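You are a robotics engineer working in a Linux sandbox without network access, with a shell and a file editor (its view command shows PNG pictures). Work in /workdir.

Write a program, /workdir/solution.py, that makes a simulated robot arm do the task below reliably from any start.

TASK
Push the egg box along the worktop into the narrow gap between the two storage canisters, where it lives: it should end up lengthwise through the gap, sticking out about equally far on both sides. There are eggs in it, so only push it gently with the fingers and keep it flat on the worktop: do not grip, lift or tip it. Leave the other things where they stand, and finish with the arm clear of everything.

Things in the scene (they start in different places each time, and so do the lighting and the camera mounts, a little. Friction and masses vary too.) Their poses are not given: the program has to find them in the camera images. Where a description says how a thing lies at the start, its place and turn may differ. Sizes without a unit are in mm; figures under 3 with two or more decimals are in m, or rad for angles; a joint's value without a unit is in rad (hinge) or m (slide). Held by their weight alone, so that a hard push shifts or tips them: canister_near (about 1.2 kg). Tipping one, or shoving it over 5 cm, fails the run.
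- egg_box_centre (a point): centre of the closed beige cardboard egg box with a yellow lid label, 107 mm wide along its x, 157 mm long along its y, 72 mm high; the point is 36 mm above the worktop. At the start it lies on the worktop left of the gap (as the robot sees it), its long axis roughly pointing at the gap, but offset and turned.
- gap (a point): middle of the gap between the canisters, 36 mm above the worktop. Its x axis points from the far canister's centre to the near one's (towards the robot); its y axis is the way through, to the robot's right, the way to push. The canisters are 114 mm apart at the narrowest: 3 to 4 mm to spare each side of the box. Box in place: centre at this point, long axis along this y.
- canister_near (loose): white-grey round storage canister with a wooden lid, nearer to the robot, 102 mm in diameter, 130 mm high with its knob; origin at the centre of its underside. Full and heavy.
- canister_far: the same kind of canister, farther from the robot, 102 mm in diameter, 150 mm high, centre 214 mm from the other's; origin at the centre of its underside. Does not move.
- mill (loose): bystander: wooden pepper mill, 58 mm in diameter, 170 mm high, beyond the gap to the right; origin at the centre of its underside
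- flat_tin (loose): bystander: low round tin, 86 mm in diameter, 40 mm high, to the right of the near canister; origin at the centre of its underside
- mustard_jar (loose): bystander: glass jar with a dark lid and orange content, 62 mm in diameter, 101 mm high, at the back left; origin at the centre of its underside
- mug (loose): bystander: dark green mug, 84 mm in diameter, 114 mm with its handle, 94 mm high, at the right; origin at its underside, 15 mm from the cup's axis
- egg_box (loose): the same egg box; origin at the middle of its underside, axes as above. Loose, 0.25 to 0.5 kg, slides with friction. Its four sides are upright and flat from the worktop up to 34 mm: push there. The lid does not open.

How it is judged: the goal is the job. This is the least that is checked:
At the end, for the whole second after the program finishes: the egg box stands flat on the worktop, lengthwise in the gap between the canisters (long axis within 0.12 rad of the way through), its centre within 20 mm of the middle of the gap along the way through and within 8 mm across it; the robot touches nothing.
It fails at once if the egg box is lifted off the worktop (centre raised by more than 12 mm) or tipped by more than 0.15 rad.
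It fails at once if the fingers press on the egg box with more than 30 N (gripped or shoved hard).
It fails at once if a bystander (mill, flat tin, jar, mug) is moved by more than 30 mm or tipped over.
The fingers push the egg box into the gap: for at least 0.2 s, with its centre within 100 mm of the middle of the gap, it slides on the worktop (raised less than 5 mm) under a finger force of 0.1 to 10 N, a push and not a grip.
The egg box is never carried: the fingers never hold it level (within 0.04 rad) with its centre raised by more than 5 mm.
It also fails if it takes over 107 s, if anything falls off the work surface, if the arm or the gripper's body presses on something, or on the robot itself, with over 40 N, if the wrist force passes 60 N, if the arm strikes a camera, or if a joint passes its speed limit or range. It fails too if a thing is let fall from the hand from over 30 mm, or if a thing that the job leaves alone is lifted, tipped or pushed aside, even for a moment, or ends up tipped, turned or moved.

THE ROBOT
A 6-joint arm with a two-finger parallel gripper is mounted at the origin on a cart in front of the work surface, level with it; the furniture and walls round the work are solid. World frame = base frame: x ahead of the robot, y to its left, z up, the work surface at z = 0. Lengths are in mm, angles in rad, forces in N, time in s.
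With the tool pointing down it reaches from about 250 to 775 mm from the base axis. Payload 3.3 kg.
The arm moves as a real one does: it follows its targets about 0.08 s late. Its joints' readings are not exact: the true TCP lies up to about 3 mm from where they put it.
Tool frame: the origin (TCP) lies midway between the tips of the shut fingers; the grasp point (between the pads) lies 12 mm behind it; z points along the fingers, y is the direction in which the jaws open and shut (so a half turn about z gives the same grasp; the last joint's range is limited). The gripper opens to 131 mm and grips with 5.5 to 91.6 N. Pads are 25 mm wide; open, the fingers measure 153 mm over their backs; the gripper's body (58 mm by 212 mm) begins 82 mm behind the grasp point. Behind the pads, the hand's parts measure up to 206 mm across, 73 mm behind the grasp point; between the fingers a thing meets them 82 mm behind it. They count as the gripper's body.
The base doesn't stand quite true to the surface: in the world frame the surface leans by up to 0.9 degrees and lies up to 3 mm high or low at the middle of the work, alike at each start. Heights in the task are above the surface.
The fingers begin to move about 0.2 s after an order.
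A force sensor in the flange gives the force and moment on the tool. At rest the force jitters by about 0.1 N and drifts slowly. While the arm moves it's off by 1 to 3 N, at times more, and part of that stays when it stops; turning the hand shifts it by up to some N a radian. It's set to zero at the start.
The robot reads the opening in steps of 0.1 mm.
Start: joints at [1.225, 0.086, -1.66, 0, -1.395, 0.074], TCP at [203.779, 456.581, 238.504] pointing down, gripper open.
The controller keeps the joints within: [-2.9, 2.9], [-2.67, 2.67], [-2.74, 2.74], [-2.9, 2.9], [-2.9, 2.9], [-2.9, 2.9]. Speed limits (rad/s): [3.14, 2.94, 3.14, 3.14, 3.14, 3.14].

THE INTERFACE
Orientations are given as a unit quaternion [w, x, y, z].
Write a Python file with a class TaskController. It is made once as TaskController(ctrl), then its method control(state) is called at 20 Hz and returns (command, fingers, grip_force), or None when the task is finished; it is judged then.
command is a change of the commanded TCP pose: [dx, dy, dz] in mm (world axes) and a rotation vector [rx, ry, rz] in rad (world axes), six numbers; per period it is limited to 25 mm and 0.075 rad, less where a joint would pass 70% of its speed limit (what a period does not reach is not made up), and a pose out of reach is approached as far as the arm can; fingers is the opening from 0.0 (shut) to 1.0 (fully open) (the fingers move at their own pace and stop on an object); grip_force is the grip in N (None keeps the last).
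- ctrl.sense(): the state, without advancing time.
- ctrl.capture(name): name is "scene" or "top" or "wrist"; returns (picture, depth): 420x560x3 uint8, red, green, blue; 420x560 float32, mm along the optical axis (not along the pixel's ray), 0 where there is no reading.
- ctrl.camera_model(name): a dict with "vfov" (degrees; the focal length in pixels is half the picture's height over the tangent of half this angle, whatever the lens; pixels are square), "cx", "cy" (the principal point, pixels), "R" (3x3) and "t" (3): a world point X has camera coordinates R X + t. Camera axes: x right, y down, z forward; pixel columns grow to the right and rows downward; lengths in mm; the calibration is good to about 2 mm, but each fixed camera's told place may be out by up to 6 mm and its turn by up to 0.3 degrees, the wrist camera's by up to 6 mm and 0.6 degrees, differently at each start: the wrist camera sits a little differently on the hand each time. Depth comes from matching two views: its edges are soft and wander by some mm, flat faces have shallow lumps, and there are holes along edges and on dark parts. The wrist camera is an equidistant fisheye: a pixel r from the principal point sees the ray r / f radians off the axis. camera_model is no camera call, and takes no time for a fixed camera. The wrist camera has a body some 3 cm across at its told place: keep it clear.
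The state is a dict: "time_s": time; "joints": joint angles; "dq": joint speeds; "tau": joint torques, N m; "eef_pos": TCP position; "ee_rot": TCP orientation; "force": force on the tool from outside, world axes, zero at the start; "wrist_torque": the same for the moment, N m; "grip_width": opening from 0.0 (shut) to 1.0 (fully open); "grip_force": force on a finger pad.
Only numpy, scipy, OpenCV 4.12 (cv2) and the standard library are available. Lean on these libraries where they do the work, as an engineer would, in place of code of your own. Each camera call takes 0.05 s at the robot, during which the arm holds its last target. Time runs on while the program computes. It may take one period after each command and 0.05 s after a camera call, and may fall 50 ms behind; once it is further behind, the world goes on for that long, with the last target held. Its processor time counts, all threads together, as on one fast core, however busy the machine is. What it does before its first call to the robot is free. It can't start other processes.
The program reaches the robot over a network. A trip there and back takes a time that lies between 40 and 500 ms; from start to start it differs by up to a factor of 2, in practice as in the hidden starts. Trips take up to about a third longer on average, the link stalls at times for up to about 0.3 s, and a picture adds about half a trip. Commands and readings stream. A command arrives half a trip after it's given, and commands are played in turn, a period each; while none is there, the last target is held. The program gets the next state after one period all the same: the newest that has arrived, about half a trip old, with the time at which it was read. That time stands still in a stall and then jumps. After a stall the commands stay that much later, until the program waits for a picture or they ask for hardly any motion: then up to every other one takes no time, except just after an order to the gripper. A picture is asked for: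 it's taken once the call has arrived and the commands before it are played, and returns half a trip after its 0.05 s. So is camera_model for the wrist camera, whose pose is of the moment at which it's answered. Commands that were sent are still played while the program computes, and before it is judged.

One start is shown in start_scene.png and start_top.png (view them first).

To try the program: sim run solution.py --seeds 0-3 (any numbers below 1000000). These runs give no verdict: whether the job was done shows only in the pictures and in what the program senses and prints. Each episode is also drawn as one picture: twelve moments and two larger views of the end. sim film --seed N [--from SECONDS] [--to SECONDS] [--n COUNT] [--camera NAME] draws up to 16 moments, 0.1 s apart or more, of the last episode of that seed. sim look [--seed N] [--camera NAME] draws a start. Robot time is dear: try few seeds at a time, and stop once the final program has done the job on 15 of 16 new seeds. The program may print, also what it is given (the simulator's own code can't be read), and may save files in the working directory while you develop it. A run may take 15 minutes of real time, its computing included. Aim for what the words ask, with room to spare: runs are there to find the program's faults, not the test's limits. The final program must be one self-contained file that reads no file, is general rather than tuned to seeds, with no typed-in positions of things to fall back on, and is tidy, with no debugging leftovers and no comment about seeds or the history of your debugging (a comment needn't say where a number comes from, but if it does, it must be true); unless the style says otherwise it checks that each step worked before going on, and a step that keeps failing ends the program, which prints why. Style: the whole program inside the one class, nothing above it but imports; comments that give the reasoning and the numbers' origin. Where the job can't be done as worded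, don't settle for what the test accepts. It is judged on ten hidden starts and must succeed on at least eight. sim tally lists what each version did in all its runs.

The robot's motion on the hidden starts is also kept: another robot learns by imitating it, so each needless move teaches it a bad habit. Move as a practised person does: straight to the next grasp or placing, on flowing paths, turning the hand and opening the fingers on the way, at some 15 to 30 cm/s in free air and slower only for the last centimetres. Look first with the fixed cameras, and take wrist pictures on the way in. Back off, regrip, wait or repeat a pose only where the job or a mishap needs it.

View /workdir/start_scene.png

View /workdir/start_top.png

```bash
cd /workdir; ls -la; sim --help; sim run --help; sim look --help; sim film --help; python -V; nproc
```

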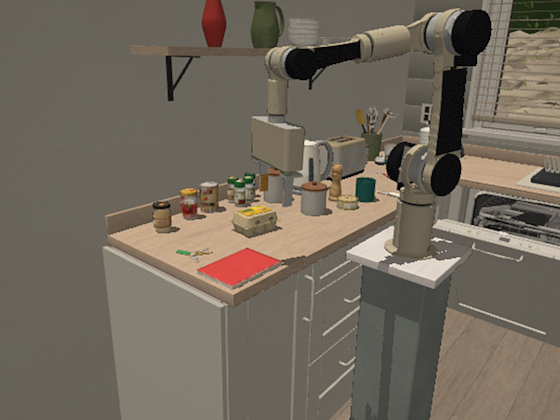

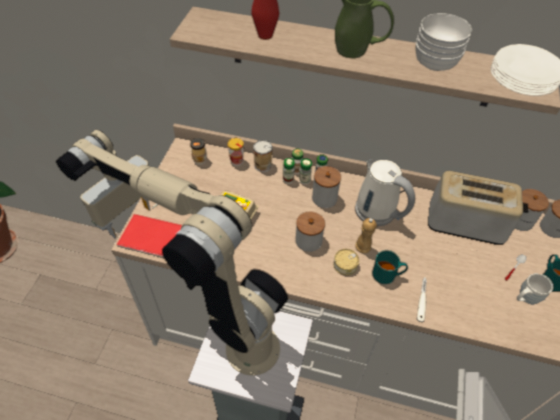

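```text
total 628
drwxr-xr-x  3 agent agent   4096 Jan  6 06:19 .
drwxr-xr-x 23 root  root    4096 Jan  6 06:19 ..
drwxr-xr-x  2 agent agent   4096 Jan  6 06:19 pics
-rw-r--r--  1 agent agent 351393 Jan  1  1970 start_scene.png
-rw-r--r--  1 agent agent 276238 Jan  1  1970 start_top.png
usage: sim [-h] {run,look,film,tally} ...

positional arguments:
  {run,look,film,tally}

options:
  -h, --help            show this help message and exit
usage: sim run [-h] [--seeds SEEDS] [--film] program

positional arguments:
  program

options:
  -h, --help     show this help message and exit
  --seeds SEEDS
  --film
usage: sim look [-h] [--seed SEED] [--camera CAMERA]

options:
  -h, --help       show this help message and exit
  --seed SEED
  --camera CAMERA
usage: sim film [-h] [--seed SEED] [--from START] [--to STOP] [--n N]
                [--camera CAMERA]

options:
  -h, --help       show this help message and exit
  --seed SEED
  --from START
  --to STOP
  --n N
  --camera CAMERA
Python 3.13.15
4
```

```bash
cd /workdir; mkdir -p data dev; cat > dev/grab.py <<'E'
import numpy as np, pickle, glob, time
class TaskController:
    def __init__(s, ctrl):
        d={}
        d['state']=ctrl.sense()
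        for n in ['scene','top','wrist']:
            d[n]=ctrl.capture(n); d[n+'_m']=ctrl.camera_model(n)
            print(n, ctrl.sense()['time_s'], d[n+'_m'])
        print(d['state'])
        k=len(glob.glob('/workdir/data/g*.pkl'))
        pickle.dump(d,open('/workdir/data/g%d_%d.pkl'%(k,int(d['top_m']['t'][0]*100)),'wb'))
    def control(s,state): return None
E
time sim run dev/grab.py --seeds 0-5; ls data pics
```

```text
seed 0: ran (2.18 s, 0.06 s of it while the program computed)
  peaks (forces smoothed over 0.04 s; joint_speed as a share of its limit): {'wrist_N': 0.03, 'joint_speed': 0.0}
  printed:
    scene 0.2083 {'vfov': 48.95885336486916, 'cx': 279.96540390319046, 'cy': 203.97220034316243, 'R': array([[-0.78553176, -0.61850264, -0.01985789],
           [-0.17928694,  0.25818316, -0.9493143 ],
           [ 0.59228038, -0.74215628, -0.31370052]]), 't': array([ 415.84096313,  120.42339445, 1489.34769368])}
    top 0.475 {'vfov': 45.483275732588794, 'cx': 275.01299965411755, 'cy': 211.7560369754691, 'R': array([[ 0.23553767, -0.97186063,  0.00298665],
           [-0.76384253, -0.18702124, -0.61771162],
           [ 0.60088817,  0.14321303, -0.78639903]]), 't': array([ -52.98186906,  452.71990675, 1536.95722899])}
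    wrist 0.825 {'vfov': 65.70646984690485, 'cx': 280.421214641984, 'cy': 214.29272502948217, 'R': array([[ 9.12938667e-01, -4.08096789e-01, -3.77773853e-05],
           [-3.97140938e-01, -8.88451022e-01,  2.30073589e-01],
           [-9.39258563e-02, -2.10028072e-01, -9.73173233e-01]]), 't': array([ 24.85666541, 455.98726845, 541.66541998])}
    {'time_s': 0.0, 'joints': array([ 1.22499103e+00,  8.64893059e-02, -1.66076603e+00,  1.20175344e-04,
           -1.39520224e+00,  7.39679433e-02]), 'dq': array([ 0.00137632, -0.00064551, -0.00341224, -0.00131458, -0.00104839,
           -0.00022774]), 'tau': array([-1.35438344e-01, -2.23032485e+01,  2.30712924e+01, -1.00187420e+00,
            1.48789709e-02,  2.80127570e-03]), 'eef_pos': array([203.67018886, 456.38791204, 238.08762101]), 'ee_rot': array([ 2.14425061e-04,  8.38919645e-01,  5.44255123e-01, -3.80187926e-04]), 'force': array([0., 0., 0.]), 'wrist_torque': array([-6.27189659e-05, -8.82475888e-04,  5.33818842e-04]), 'grip_force': 0.0, 'grip_width': 0.9998932764140877}
seed 1: ran (2.64 s, 0.07 s of it while the program computed)
  peaks (forces smoothed over 0.04 s; joint_speed as a share of its limit): {'wrist_N': 0.03, 'joint_speed': 0.0}
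  printed:
    scene 0.3 {'vfov': 48.95885336486916, 'cx': 279.96540390319046, 'cy': 203.97220034316243, 'R': array([[-7.68741873e-01, -6.39559035e-01,  4.15871916e-04],
           [-2.02042635e-01,  2.42235642e-01, -9.48947136e-01],
           [ 6.06806976e-01, -7.29579423e-01, -3.15434874e-01]]), 't': array([ 465.08523935,  130.52813879, 1485.77731036])}
    top 0.6833 {'vfov': 45.483275732588794, 'cx': 275.01299965411755, 'cy': 211.7560369754691, 'R': array([[ 0.21595035, -0.97627481, -0.01590431],
           [-0.77895489, -0.16243656, -0.60567619],
           [ 0.58872296,  0.14318473, -0.79555226]]), 't': array([ -47.21796758,  426.21675887, 1541.82152092])}
    wrist 1.2583 {'vfov': 65.70646984690485, 'cx': 280.421214641984, 'cy': 214.29272502948217, 'R': array([[ 9.12938625e-01, -4.08096883e-01, -3.76916975e-05],
           [-3.97141045e-01, -8.88450972e-01,  2.30073599e-01],
           [-9.39258056e-02, -2.10028106e-01, -9.73173231e-01]]), 't': array([ 24.85335917, 455.98587764, 541.66954811])}
    {'time_s': 0.0, 'joints': array([ 1.22500599e+00,  8.65030146e-02, -1.66078689e+00,  1.05285849e-04,
           -1.39519801e+00,  7.40075092e-02]), 'dq': array([-0.00051479,  0.0006876 , -0.00300889, -0.00029023,  0.004214  ,
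            0.00215842]), 'tau': array([-1.33912450e-01, -2.23124755e+01,  2.30747751e+01, -1.00082922e+00,
            2.26545879e-02,  6.53929904e-03]), 'eef_pos': array([203.66547064, 456.38174592, 238.07183498]), 'ee_rot': array([ 2.29448737e-04,  8.38925627e-01,  5.44245890e-01, -3.87831714e-04]), 'force': array([0., 0., 0.]), 'wrist_torque': array([0.0102284 , 0.00681854, 0.00385417]), 'grip_force': 0.0, 'grip_width': 0.9998932764140877}
seed 2: ran (2.42 s)
  peaks (forces smoothed over 0.04 s; joint_speed as a share of its limit): {'wrist_N': 0.03, 'joint_speed': 0.0}
  printed:
    scene 0.2667 {'vfov': 48.95885336486916, 'cx': 279.96540390319046, 'cy': 203.97220034316243, 'R': array([[-0.77261599, -0.63482951,  0.00748487],
           [-0.20779577,  0.24172145, -0.94783525],
           [ 0.59990453, -0.733868  , -0.31867274]]), 't': array([ 424.53572174,  133.5332101 , 1490.61449927])}
    top 0.5583 {'vfov': 45.483275732588794, 'cx': 275.01299965411755, 'cy': 211.7560369754691, 'R': array([[ 0.21492578, -0.97643435, -0.01956731],
           [-0.77521051, -0.1583791 , -0.61152655],
           [ 0.59401648,  0.1466016 , -0.79098192]]), 't': array([ -46.23575226,  443.84006674, 1570.76201943])}
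    wrist 1.0333 {'vfov': 65.70646984690485, 'cx': 280.421214641984, 'cy': 214.29272502948217, 'R': array([[ 9.12938778e-01, -4.08096540e-01, -3.75276700e-05],
           [-3.97140747e-01, -8.88451107e-01,  2.30073592e-01],
           [-9.39255783e-02, -2.10028200e-01, -9.73173233e-01]]), 't': array([ 24.84735294, 455.9806375 , 541.67431922])}
    {'time_s': 0.0, 'joints': array([ 1.22502612e+00,  8.65035266e-02, -1.66077727e+00,  1.18780428e-04,
           -1.39521428e+00,  7.40195099e-02]), 'dq': array([-0.00085582, -0.00101982,  0.00106542,  0.00081027,  0.0028889 ,
           -0.00223859]), 'tau': array([-1.35413066e-01, -2.23186781e+01,  2.30710175e+01, -1.00201448e+00,
            1.55174533e-02, -5.08197781e-03]), 'eef_pos': array([203.65136496, 456.38585304, 238.0753846 ]), 'ee_rot': array([ 2.26331507e-04,  8.38924055e-01,  5.44248310e-01, -3.94699144e-04]), 'force': array([0., 0., 0.]), 'wrist_torque': array([-0.00015702,  0.00148596,  0.00112055]), 'grip_force': 0.0, 'grip_width': 0.9998932764140877}
seed 3: ran (2.56 s, 0.12 s of it while the program computed)
  peaks (forces smoothed over 0.04 s; joint_speed as a share of its limit): {'wrist_N': 0.03, 'joint_speed': 0.0}
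  printed:
    scene 0.35 {'vfov': 48.95885336486916, 'cx': 279.96540390319046, 'cy': 203.97220034316243, 'R': array([[-0.76582668, -0.64245424,  0.02760524],
           [-0.21939494,  0.22069108, -0.95034799],
           [ 0.60446286, -0.7338583 , -0.30996232]]), 't': array([ 441.02545882,  160.29427948, 1491.92447366])}
    top 0.7083 {'vfov': 45.483275732588794, 'cx': 275.01299965411755, 'cy': 211.7560369754691, 'R': array([[ 0.23762677, -0.97133907, -0.00582477],
           [-0.77216177, -0.18525549, -0.6078212 ],
           [ 0.58932141,  0.14893225, -0.79405256]]), 't': array([ -56.90236901,  443.00975143, 1560.15107521])}
    wrist 1.175 {'vfov': 65.70646984690485, 'cx': 280.421214641984, 'cy': 214.29272502948217, 'R': array([[ 9.12938750e-01, -4.08096602e-01, -3.75664887e-05],
           [-3.97140803e-01, -8.88451090e-01,  2.30073561e-01],
           [-9.39256143e-02, -2.10028150e-01, -9.73173240e-01]]), 't': array([ 24.85370778, 455.98436825, 541.66732084])}
    {'time_s': 0.0, 'joints': array([ 1.22501161e+00,  8.65008351e-02, -1.66079221e+00,  1.17080506e-04,
           -1.39517788e+00,  7.39996275e-02]), 'dq': array([-0.00130619,  0.0015719 , -0.00037435,  0.00135465,  0.00069162,
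           -0.00159638]), 'tau': array([-1.41302397e-01, -2.23290990e+01,  2.30694322e+01, -9.94120196e-01,
            1.88379103e-02, -1.02241301e-03]), 'eef_pos': array([203.66069157, 456.38868732, 238.06985848]), 'ee_rot': array([ 2.19686067e-04,  8.38922517e-01,  5.44250691e-01, -3.84577278e-04]), 'force': array([0., 0., 0.]), 'wrist_torque': array([-0.00805225,  0.0012612 ,  0.00613843]), 'grip_force': 0.0, 'grip_width': 0.9998932764140877}
seed 4: ran (2.32 s)
  peaks (forces smoothed over 0.04 s; joint_speed as a share of its limit): {'wrist_N': 0.03, 'joint_speed': 0.0}
  printed:
    scene 0.2167 {'vfov': 48.95885336486916, 'cx': 279.96540390319046, 'cy': 203.97220034316243, 'R': array([[-0.77288287, -0.63441648,  0.01295383],
           [-0.21495168,  0.24255014, -0.94602601],
           [ 0.59703253, -0.73395174, -0.32383173]]), 't': array([ 447.11596911,  140.27323404, 1504.19996742])}
    top 0.525 {'vfov': 45.483275732588794, 'cx': 275.01299965411755, 'cy': 211.7560369754691, 'R': array([[ 0.19893159, -0.97983526, -0.01868391],
           [-0.77408149, -0.14540911, -0.61616072],
           [ 0.60101919,  0.1370367 , -0.7873988 ]]), 't': array([ -55.67633629,  447.21060225, 1531.71472394])}
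    wrist 0.9417 {'vfov': 65.70646984690485, 'cx': 280.421214641984, 'cy': 214.29272502948217, 'R': array([[ 9.12938583e-01, -4.08096977e-01, -3.78365743e-05],
           [-3.97141112e-01, -8.88450954e-01,  2.30073552e-01],
           [-9.39259369e-02, -2.10027996e-01, -9.73173242e-01]]), 't': array([ 24.8540295 , 455.98756854, 541.67010003])}
    {'time_s': 0.0, 'joints': array([ 1.22500951e+00,  8.65036443e-02, -1.66078149e+00,  1.29074739e-04,
           -1.39519489e+00,  7.39986078e-02]), 'dq': array([-2.90076865e-04,  8.53101789e-04, -1.45147680e-03, -1.39710391e-03,
           -3.03461323e-05,  4.22773552e-04]), 'tau': array([-1.36640209e-01, -2.23241376e+01,  2.30694007e+01, -9.99224060e-01,
            9.22460789e-03, -3.86387638e-03]), 'eef_pos': array([203.65726336, 456.3882186 , 238.07284685]), 'ee_rot': array([ 2.17736492e-04,  8.38923380e-01,  5.44249356e-01, -3.91774184e-04]), 'force': array([0., 0., 0.]), 'wrist_torque': array([ 0.00142841, -0.00267159,  0.01250175]), 'grip_force': 0.0, 'grip_width': 0.9998932764140877}
seed 5: ran (2.28 s)
  peaks (forces smoothed over 0.04 s; joint_speed as a share of its limit): {'wrist_N': 0.03, 'joint_speed': 0.0}
  printed:
    scene 0.1167 {'vfov': 48.95885336486916, 'cx': 279.96540390319046, 'cy': 203.97220034316243, 'R': array([[-0.76884342, -0.63940581, -0.00632532],
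           [-0.1843406 ,  0.2311078 , -0.95530505],
           [ 0.61228943, -0.73331398, -0.29555416]]), 't': array([ 467.60741012,  153.33328017, 1493.96132512])}
    top 0.525 {'vfov': 45.483275732588794, 'cx': 275.01299965411755, 'cy': 211.7560369754691, 'R': array([[ 0.21345885, -0.97688992, -0.01101884],
           [-0.76909045, -0.16107639, -0.61850972],
           [ 0.60244103,  0.14050086, -0.78569989]]), 't': array([ -52.29378049,  449.54056571, 1569.66147571])}
    wrist 0.9083 {'vfov': 65.70646984690485, 'cx': 280.421214641984, 'cy': 214.29272502948217, 'R': array([[ 9.12938610e-01, -4.08096916e-01, -3.78856146e-05],
           [-3.97141031e-01, -8.88450961e-01,  2.30073664e-01],
           [-9.39260121e-02, -2.10028085e-01, -9.73173216e-01]]), 't': array([ 24.84973472, 455.9811126 , 541.67150658])}
    {'time_s': 0.0, 'joints': array([ 1.22501274e+00,  8.64877833e-02, -1.66078538e+00,  9.42691462e-05,
           -1.39519205e+00,  7.39798123e-02]), 'dq': array([ 0.00075191,  0.00309168, -0.00200687, -0.00261724,  0.0020747 ,
           -0.00027074]), 'tau': array([-1.35944196e-01, -2.23370341e+01,  2.30623528e+01, -9.95980869e-01,
            7.33604284e-03,  3.26260124e-03]), 'eef_pos': array([203.66711158, 456.38508377, 238.08067126]), 'ee_rot': array([ 2.26899204e-04,  8.38915732e-01,  5.44261153e-01, -3.75515111e-04]), 'force': array([0., 0., 0.]), 'wrist_torque': array([-0.01203157, -0.00423164, -0.00102646]), 'grip_force': 0.0, 'grip_width': 0.9998932764140877}
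6 run
data:
g0_-4623.pkl
g1_-5690.pkl
g2_-5298.pkl
g3_-4721.pkl
g4_-5567.pkl
g5_-5229.pkl

pics:

real	1m13.195s
user	0m0.042s
sys	0m0.009s
```

```bash
cd /workdir; cat > dev/common.py <<'E'
import numpy as np, pickle, glob, cv2
def cloud(depth,m,fish):
    h,w=depth.shape; f=h/2/np.tan(np.radians(m['vfov'])/2)
    u,v=np.meshgrid(np.arange(w),np.arange(h)); x=(u-m['cx'])/f; y=(v-m['cy'])/f
    if fish:
        r=np.hypot(x,y)+1e-9; k=np.tan(r)/r; x=x*k;y=y*k
    P=np.dstack([x*depth,y*depth,depth])
    return (P-m['t'])@m['R']
def ortho(P,img,ok,x0=200,x1=900,y0=-400,y1=600,s=1.0,zmax=190):
    p=P[ok&(P[...,2]<zmax)&(P[...,2]>-30)]; c=img[ok&(P[...,2]<zmax)&(P[...,2]>-30)]
    o=np.argsort(p[:,2]);p=p[o];c=c[o]
    H=int((x1-x0)*s);W=int((y1-y0)*s)
    A=np.zeros((H,W,3),np.uint8);B=A.copy()
    r=((x1-p[:,0])*s).astype(int);q=((y1-p[:,1])*s).astype(int)
    k=(r>=0)&(r<H-1)&(q>=0)&(q<W-1)
    col=cv2.applyColorMap(np.clip((p[k,2]+10)/180*255,0,255).astype(np.uint8)[:,None],cv2.COLORMAP_TURBO)[:,0]
    for a in (0,1):
      for b in (0,1):
        A[r[k]+a,q[k]+b]=c[k][:,::-1];B[r[k]+a,q[k]+b]=col
    return A,B
E
cat > dev/v1.py <<'E'
from common import *
fs=sorted(glob.glob('../data/g*.pkl'))
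rows=[]
for f in fs:
    d=pickle.load(open(f,'rb'))
    rows.append(np.hstack([d[n][0][...,::-1] for n in ['scene','top','wrist']]))
cv2.imwrite('a.png',np.vstack(rows[:3]));cv2.imwrite('b.png',np.vstack(rows[3:]))
d=pickle.load(open(fs[2],'rb'))
rows=[]
for n in ['scene','top','wrist']:
    P=cloud(d[n][1],d[n+'_m'],n=='wrist'); rows.append(np.hstack(ortho(P,d[n][0],d[n][1]>0,x0=250,x1=850)))
    print(n,-d[n+'_m']['R'].T@d[n+'_m']['t'])
cv2.imwrite('c.png',np.vstack(rows))
E
cd dev; python v1.py
```

View /workdir/dev/a.png

View /workdir/dev/b.png

View /workdir/dev/c.png

```text
scene [-533.86478787 1331.43618056  589.78651948]
top [-565.25346772 -186.93504852 1488.47026206]
wrist [209.27498884 529.03122429 422.22459992]
```

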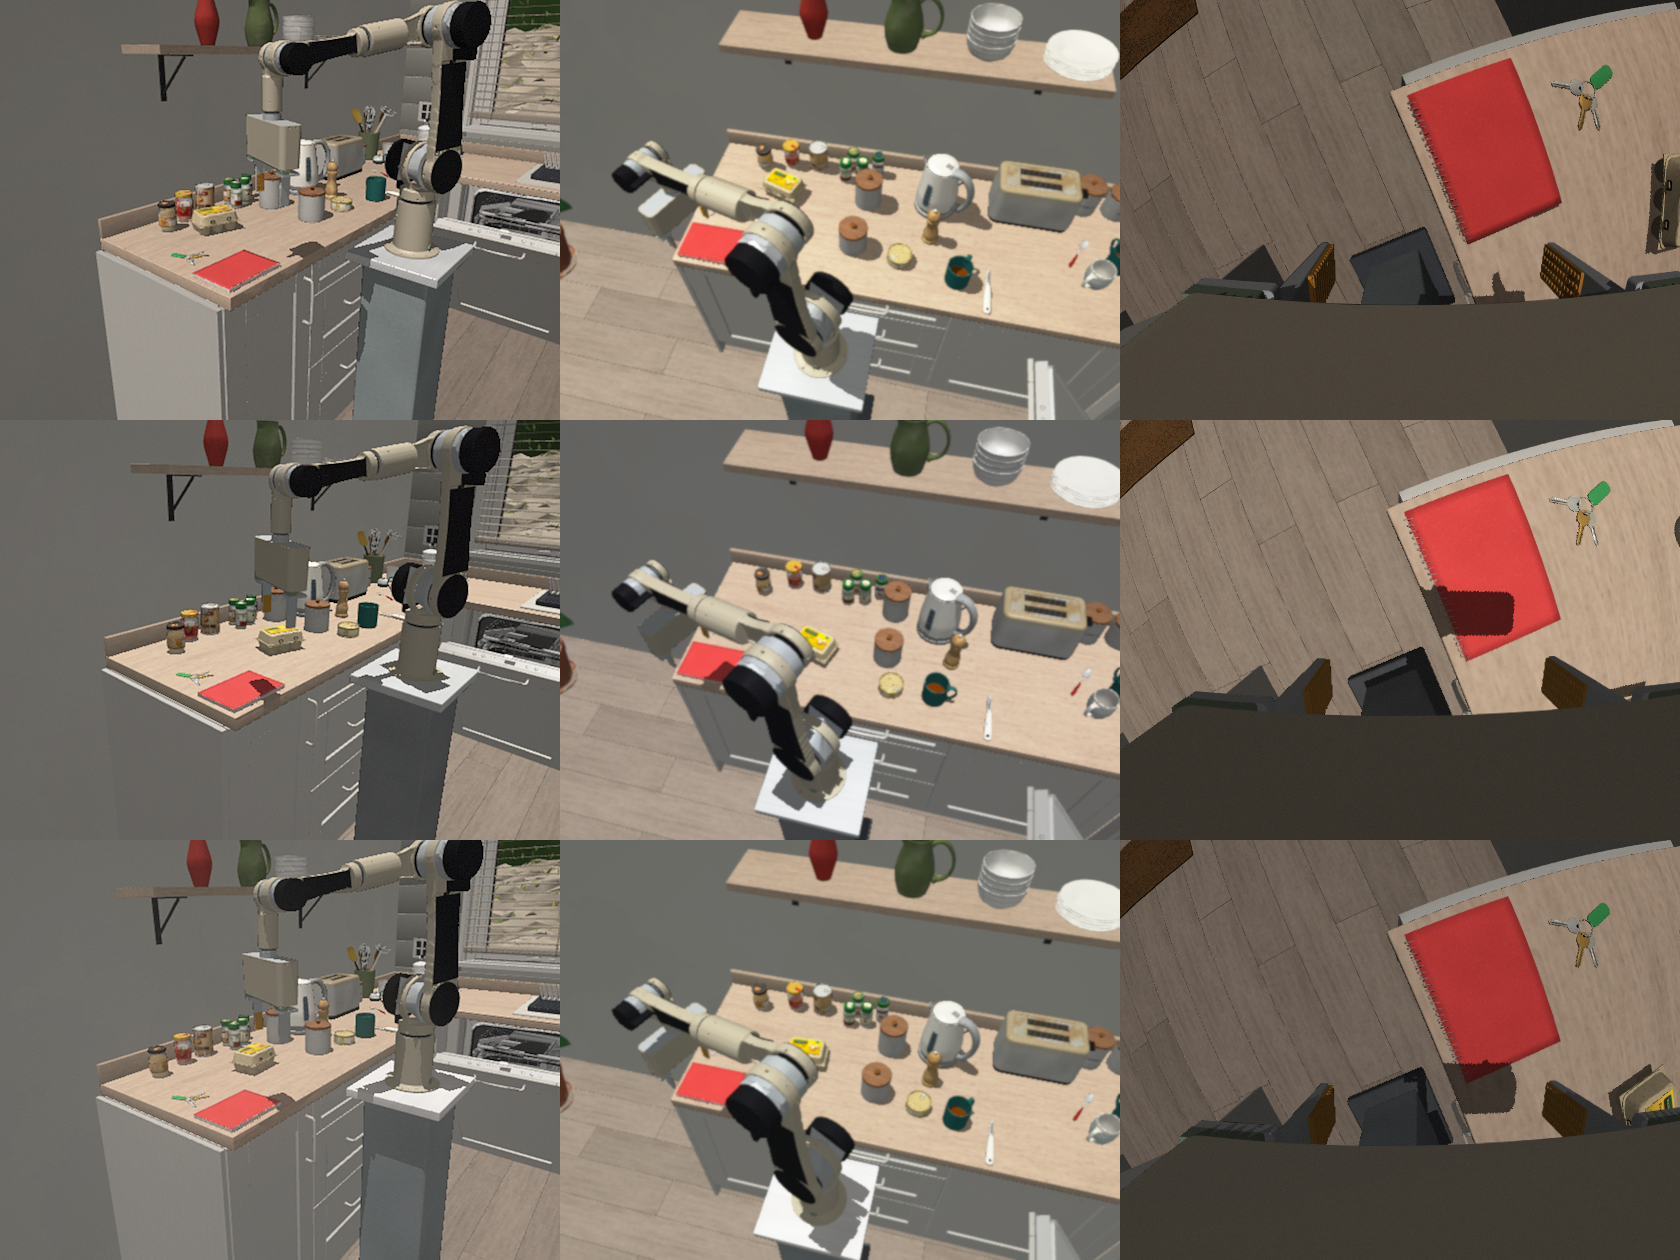

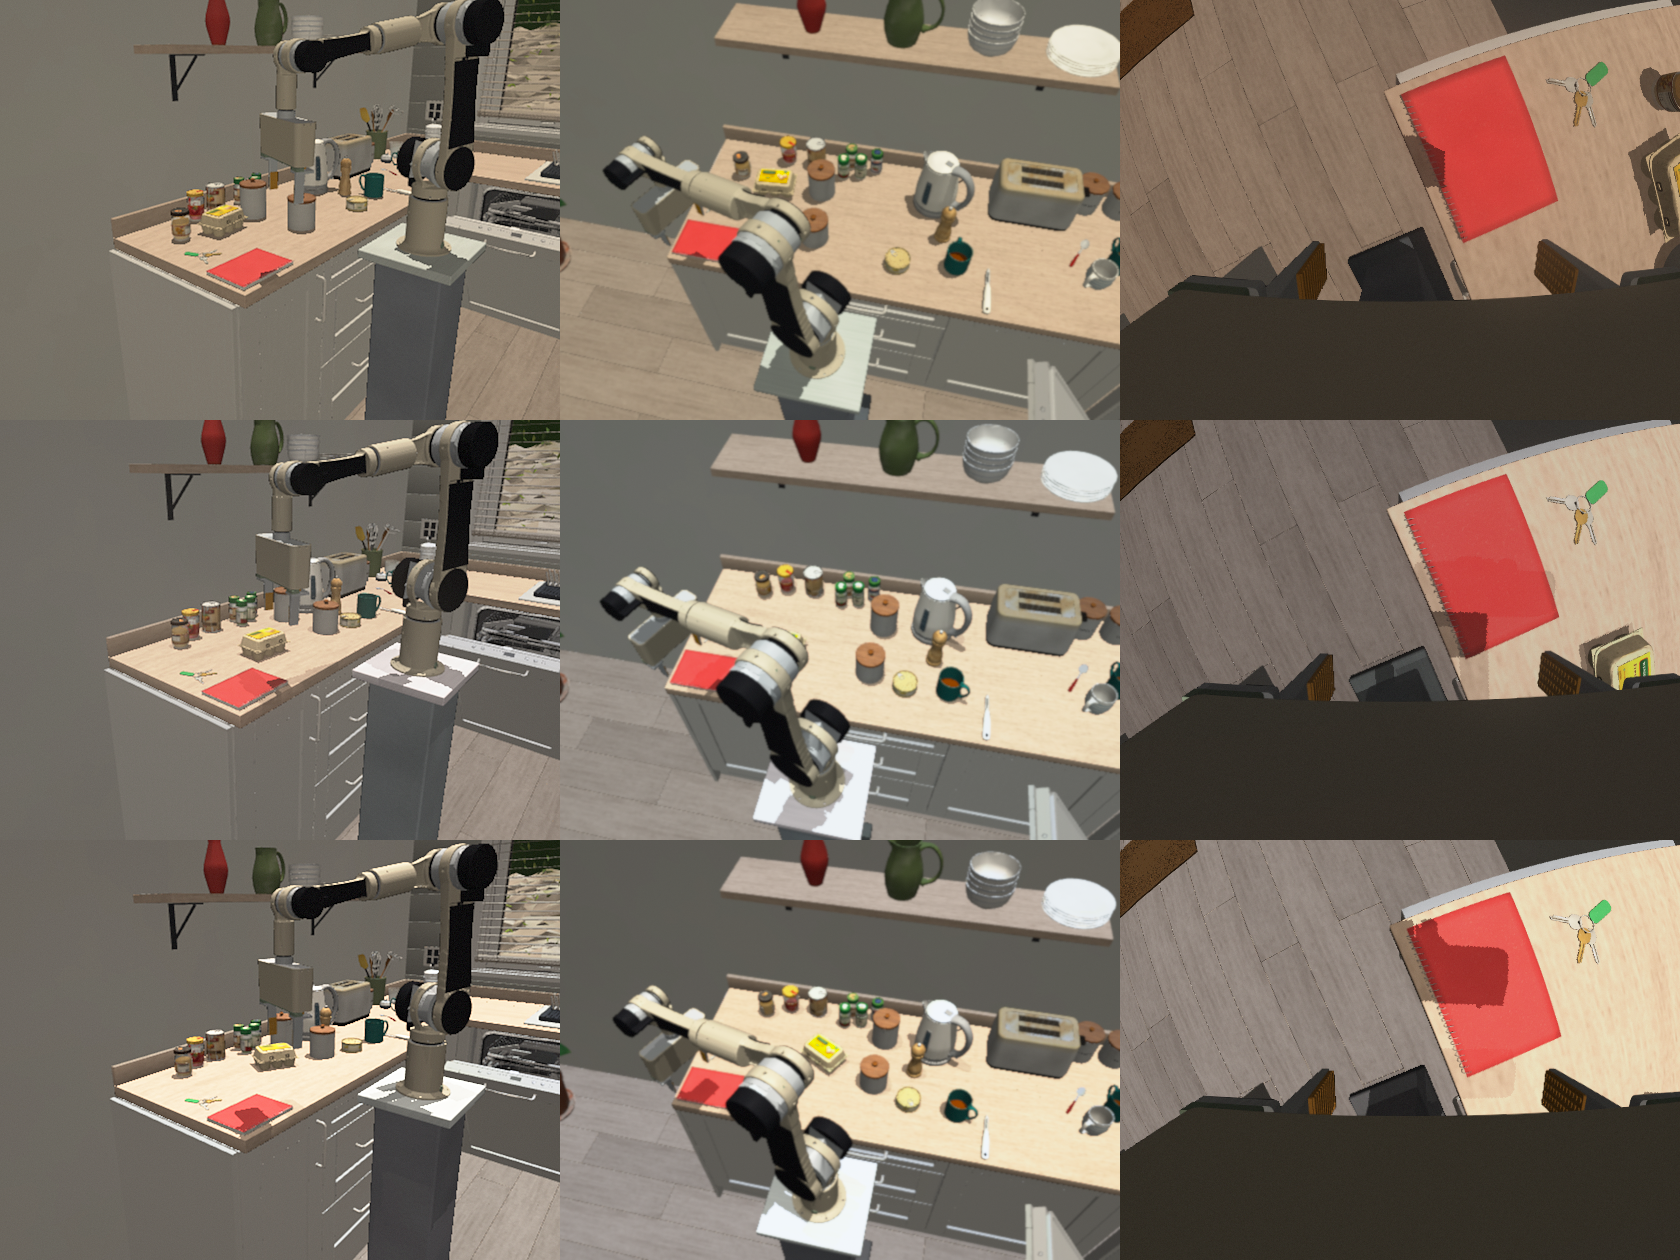

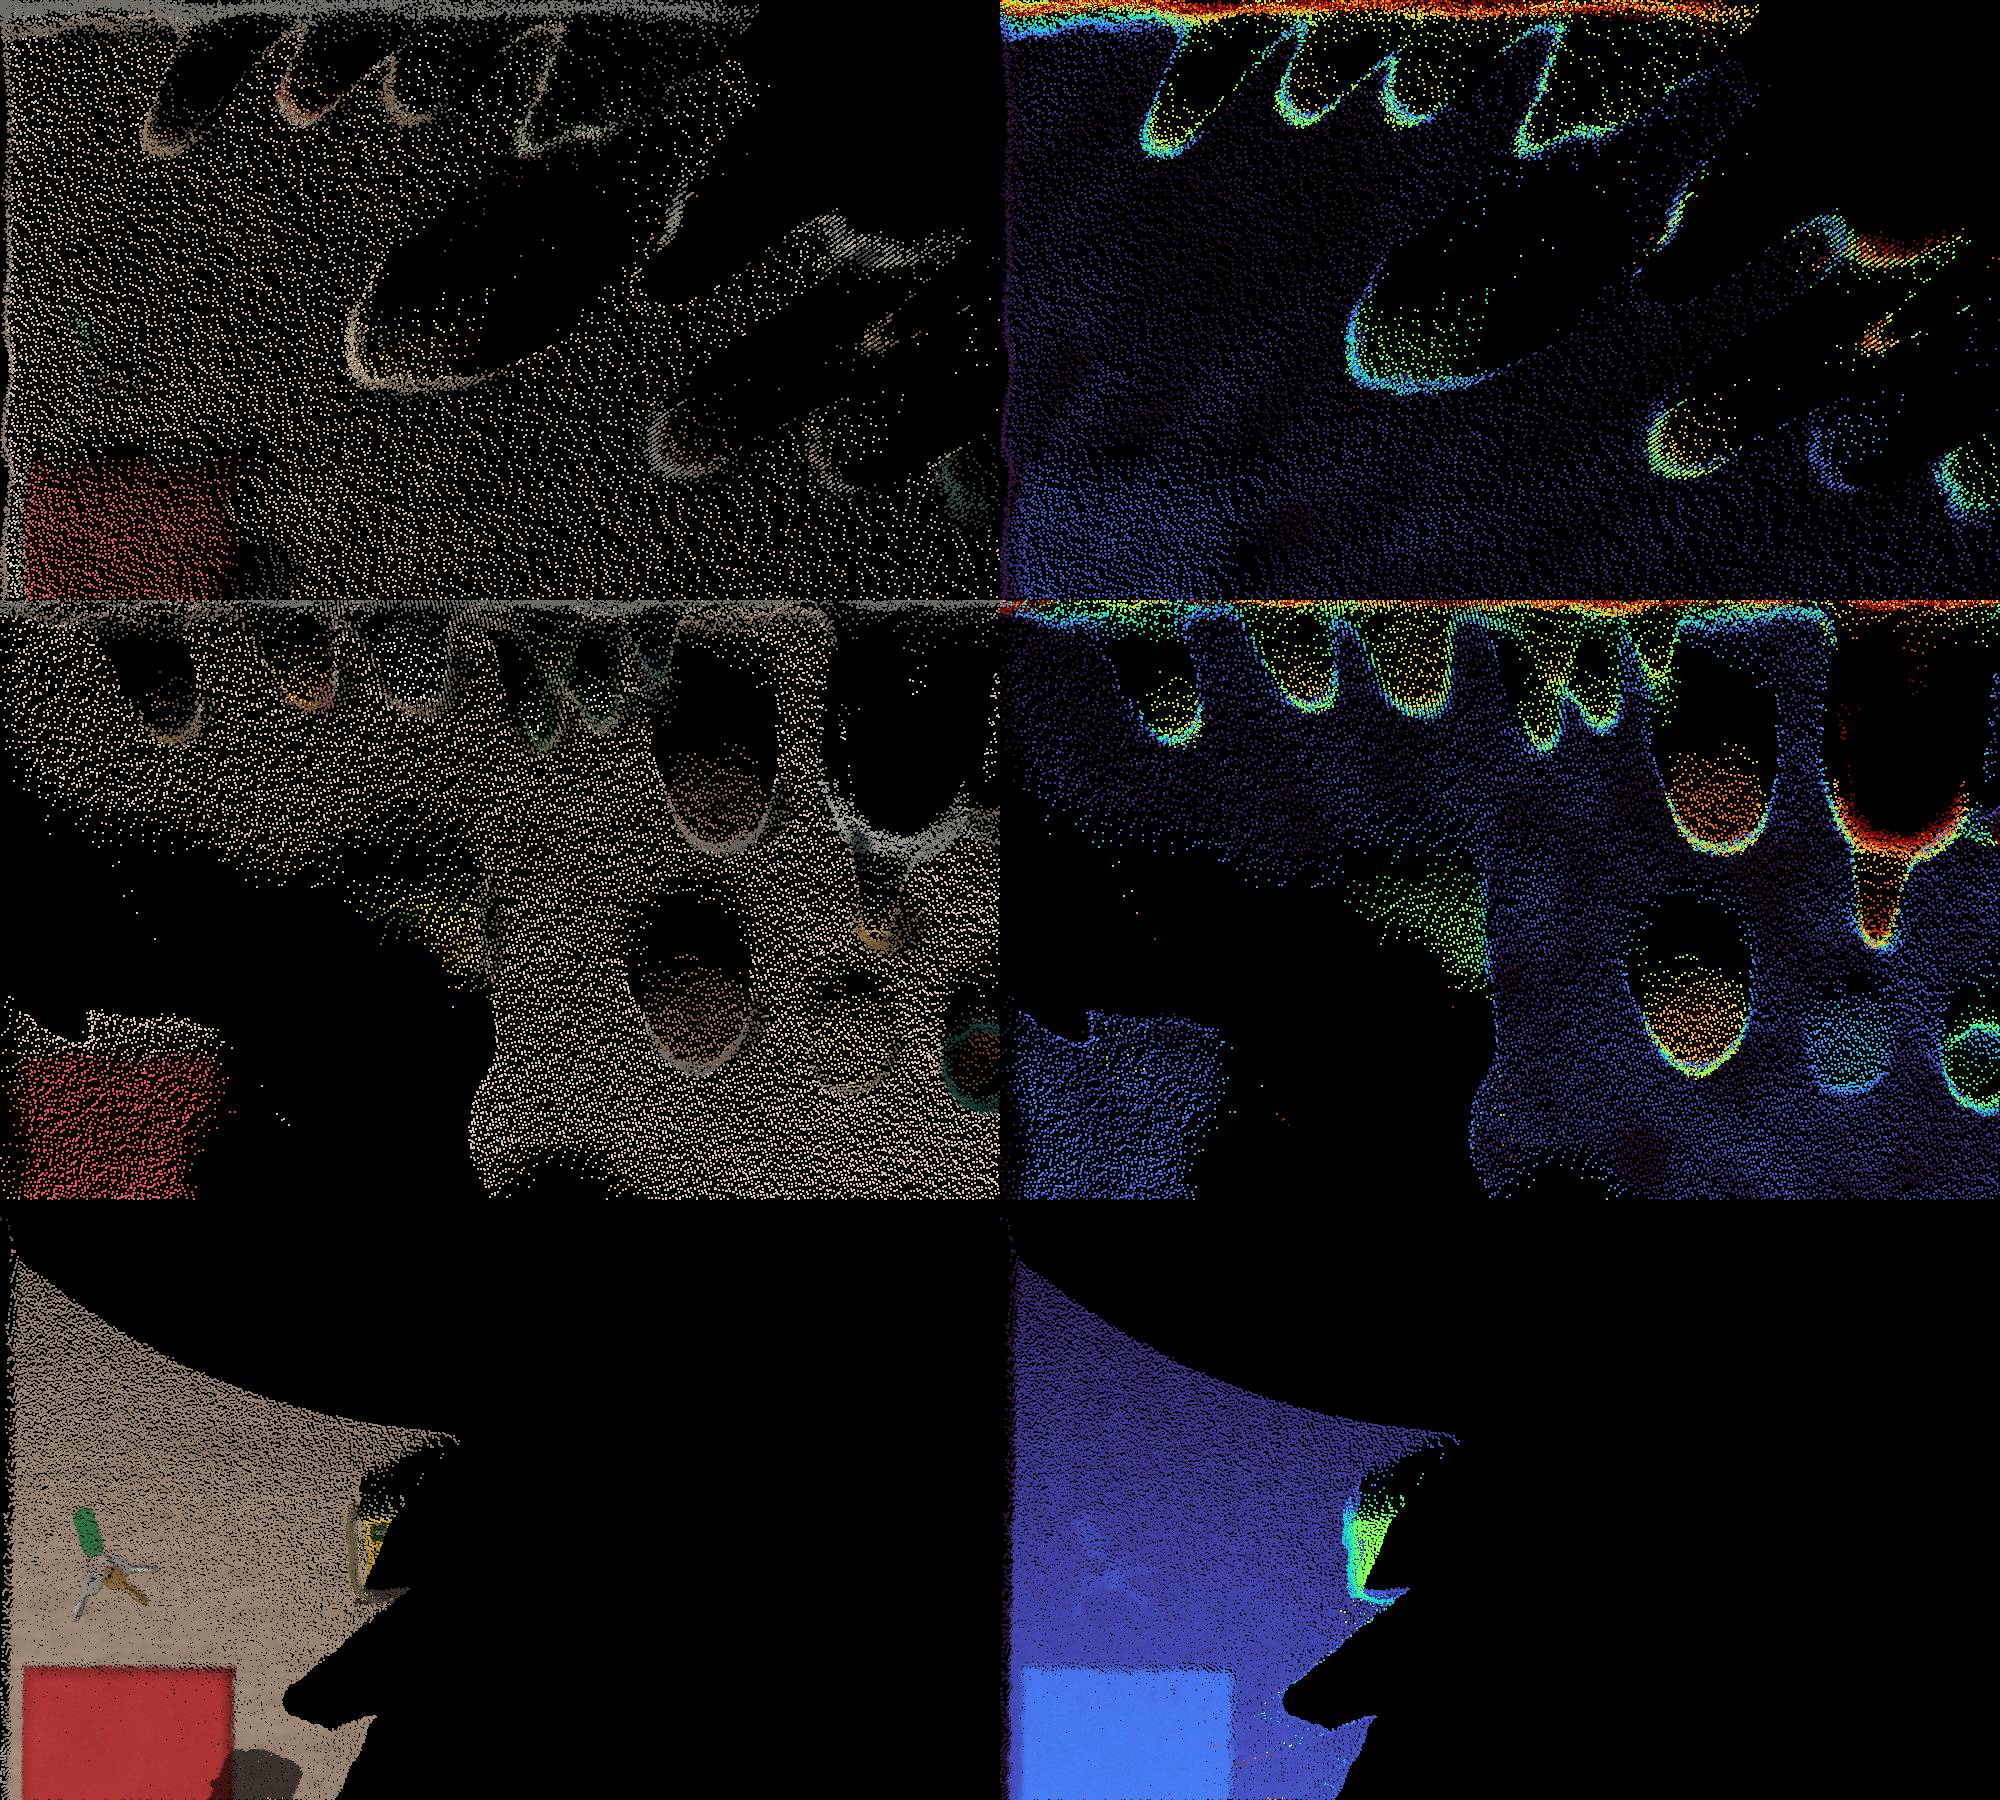

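```bash
cd /workdir/dev; cat > v2.py <<'E'
from common import *
fs=sorted(glob.glob('../data/g*.pkl'))
rows=[];r2=[]
for f in fs:
    d=pickle.load(open(f,'rb'))
    a=cv2.resize(d['scene'][0][150:270,140:360,::-1],None,fx=3,fy=3,interpolation=cv2.INTER_NEAREST)
    b=cv2.resize(d['top'][0][140:260,170:390,::-1],None,fx=3,fy=3,interpolation=cv2.INTER_NEAREST)
    rows.append(np.hstack([a,b]))
    A,B=[],[]
    o=[ortho(cloud(d[n][1],d[n+'_m'],0),d[n][0],d[n][1]>0,x0=250,x1=850,y0=-250,y1=600,s=.7)[1] for n in ['scene','top']]
    r2.append(np.maximum(*o))
cv2.imwrite('a.png',np.vstack(rows));cv2.imwrite('b.png',np.vstack([np.hstack(r2[:3]),np.hstack(r2[3:])]))
E
python v2.py
```

View /workdir/dev/a.png

View /workdir/dev/b.png

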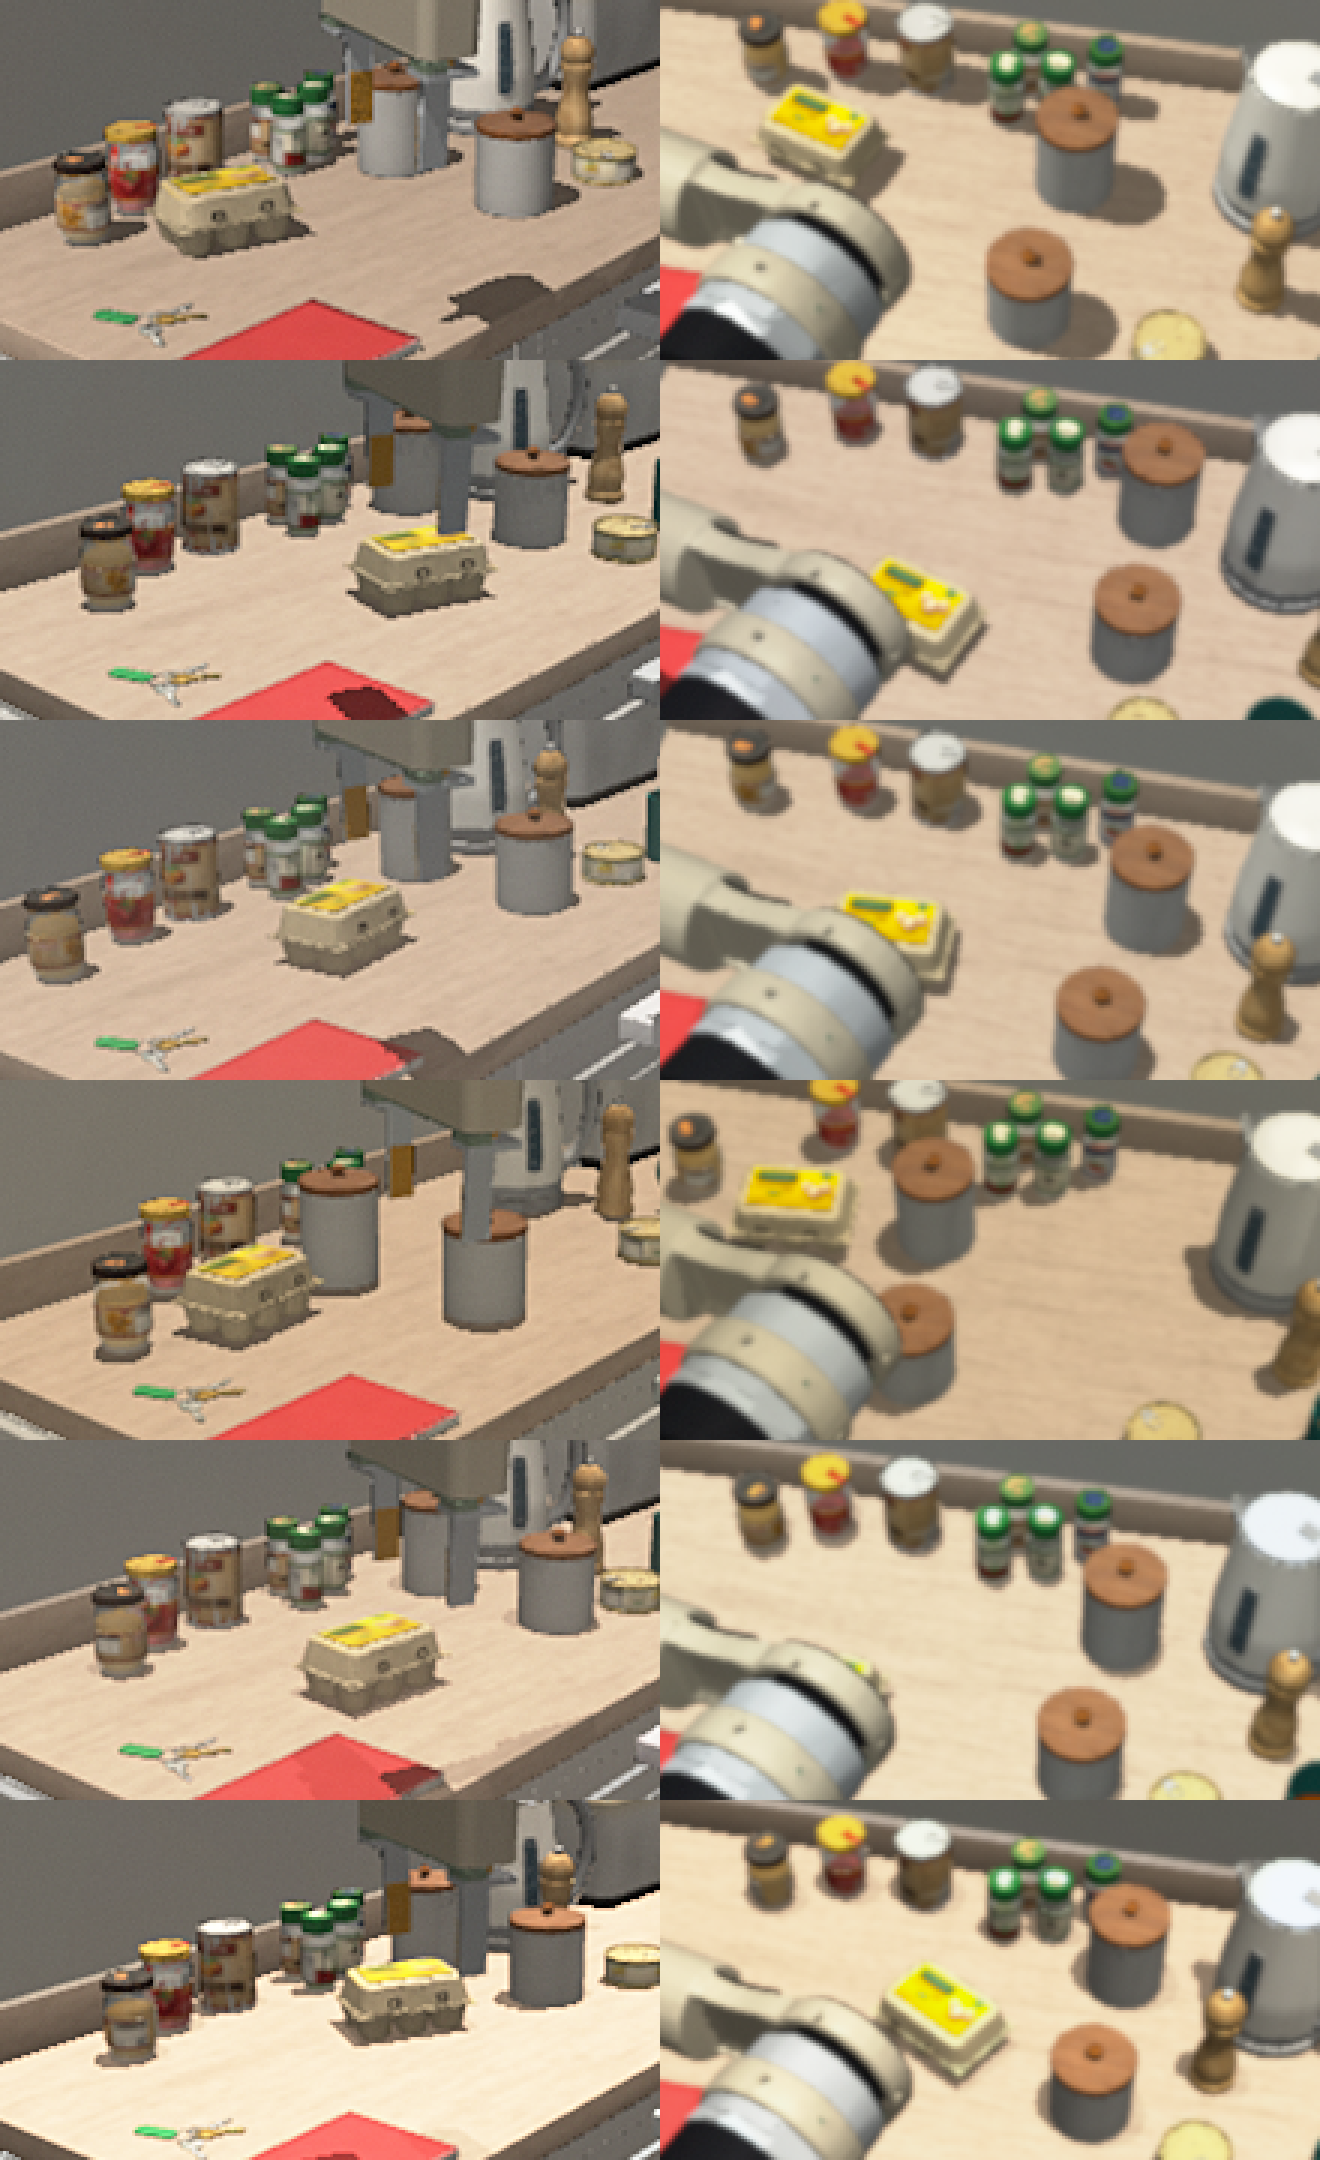

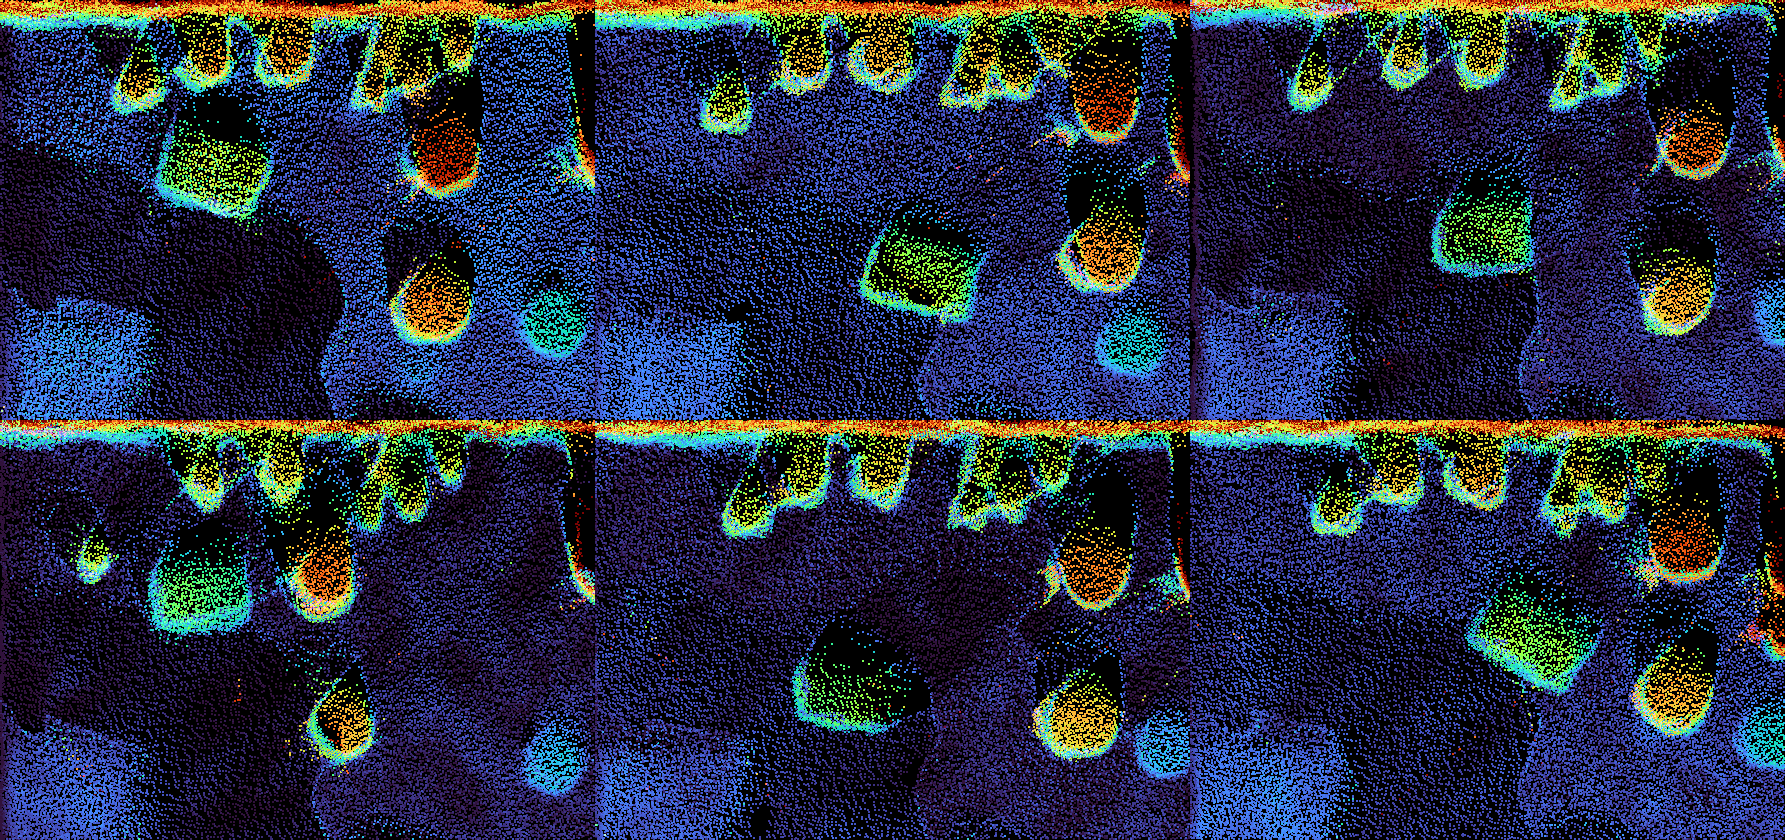

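```bash
cd /workdir; time sim look --seed 6; sim look --seed 6 --camera nope; ls -la pics; sim tally
```

```text
picture: /workdir/pics/look_1.png
total 352
drwxr-xr-x 2 agent agent   4096 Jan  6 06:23 .
drwxr-xr-x 5 agent agent   4096 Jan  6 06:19 ..
-rw-r--r-- 1 agent agent 349756 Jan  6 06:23 look_1.png
version 1, dev/grab.py: 6 runs, on seeds 0-5; peak wrist force 0 N, highest fall 0 mm, largest shift of a thing to be left alone 0 mm
The program as it stands hasn't run.

real	0m5.924s
user	0m0.039s
sys	0m0.000s
refused: cameras: scene, top, wrist
```

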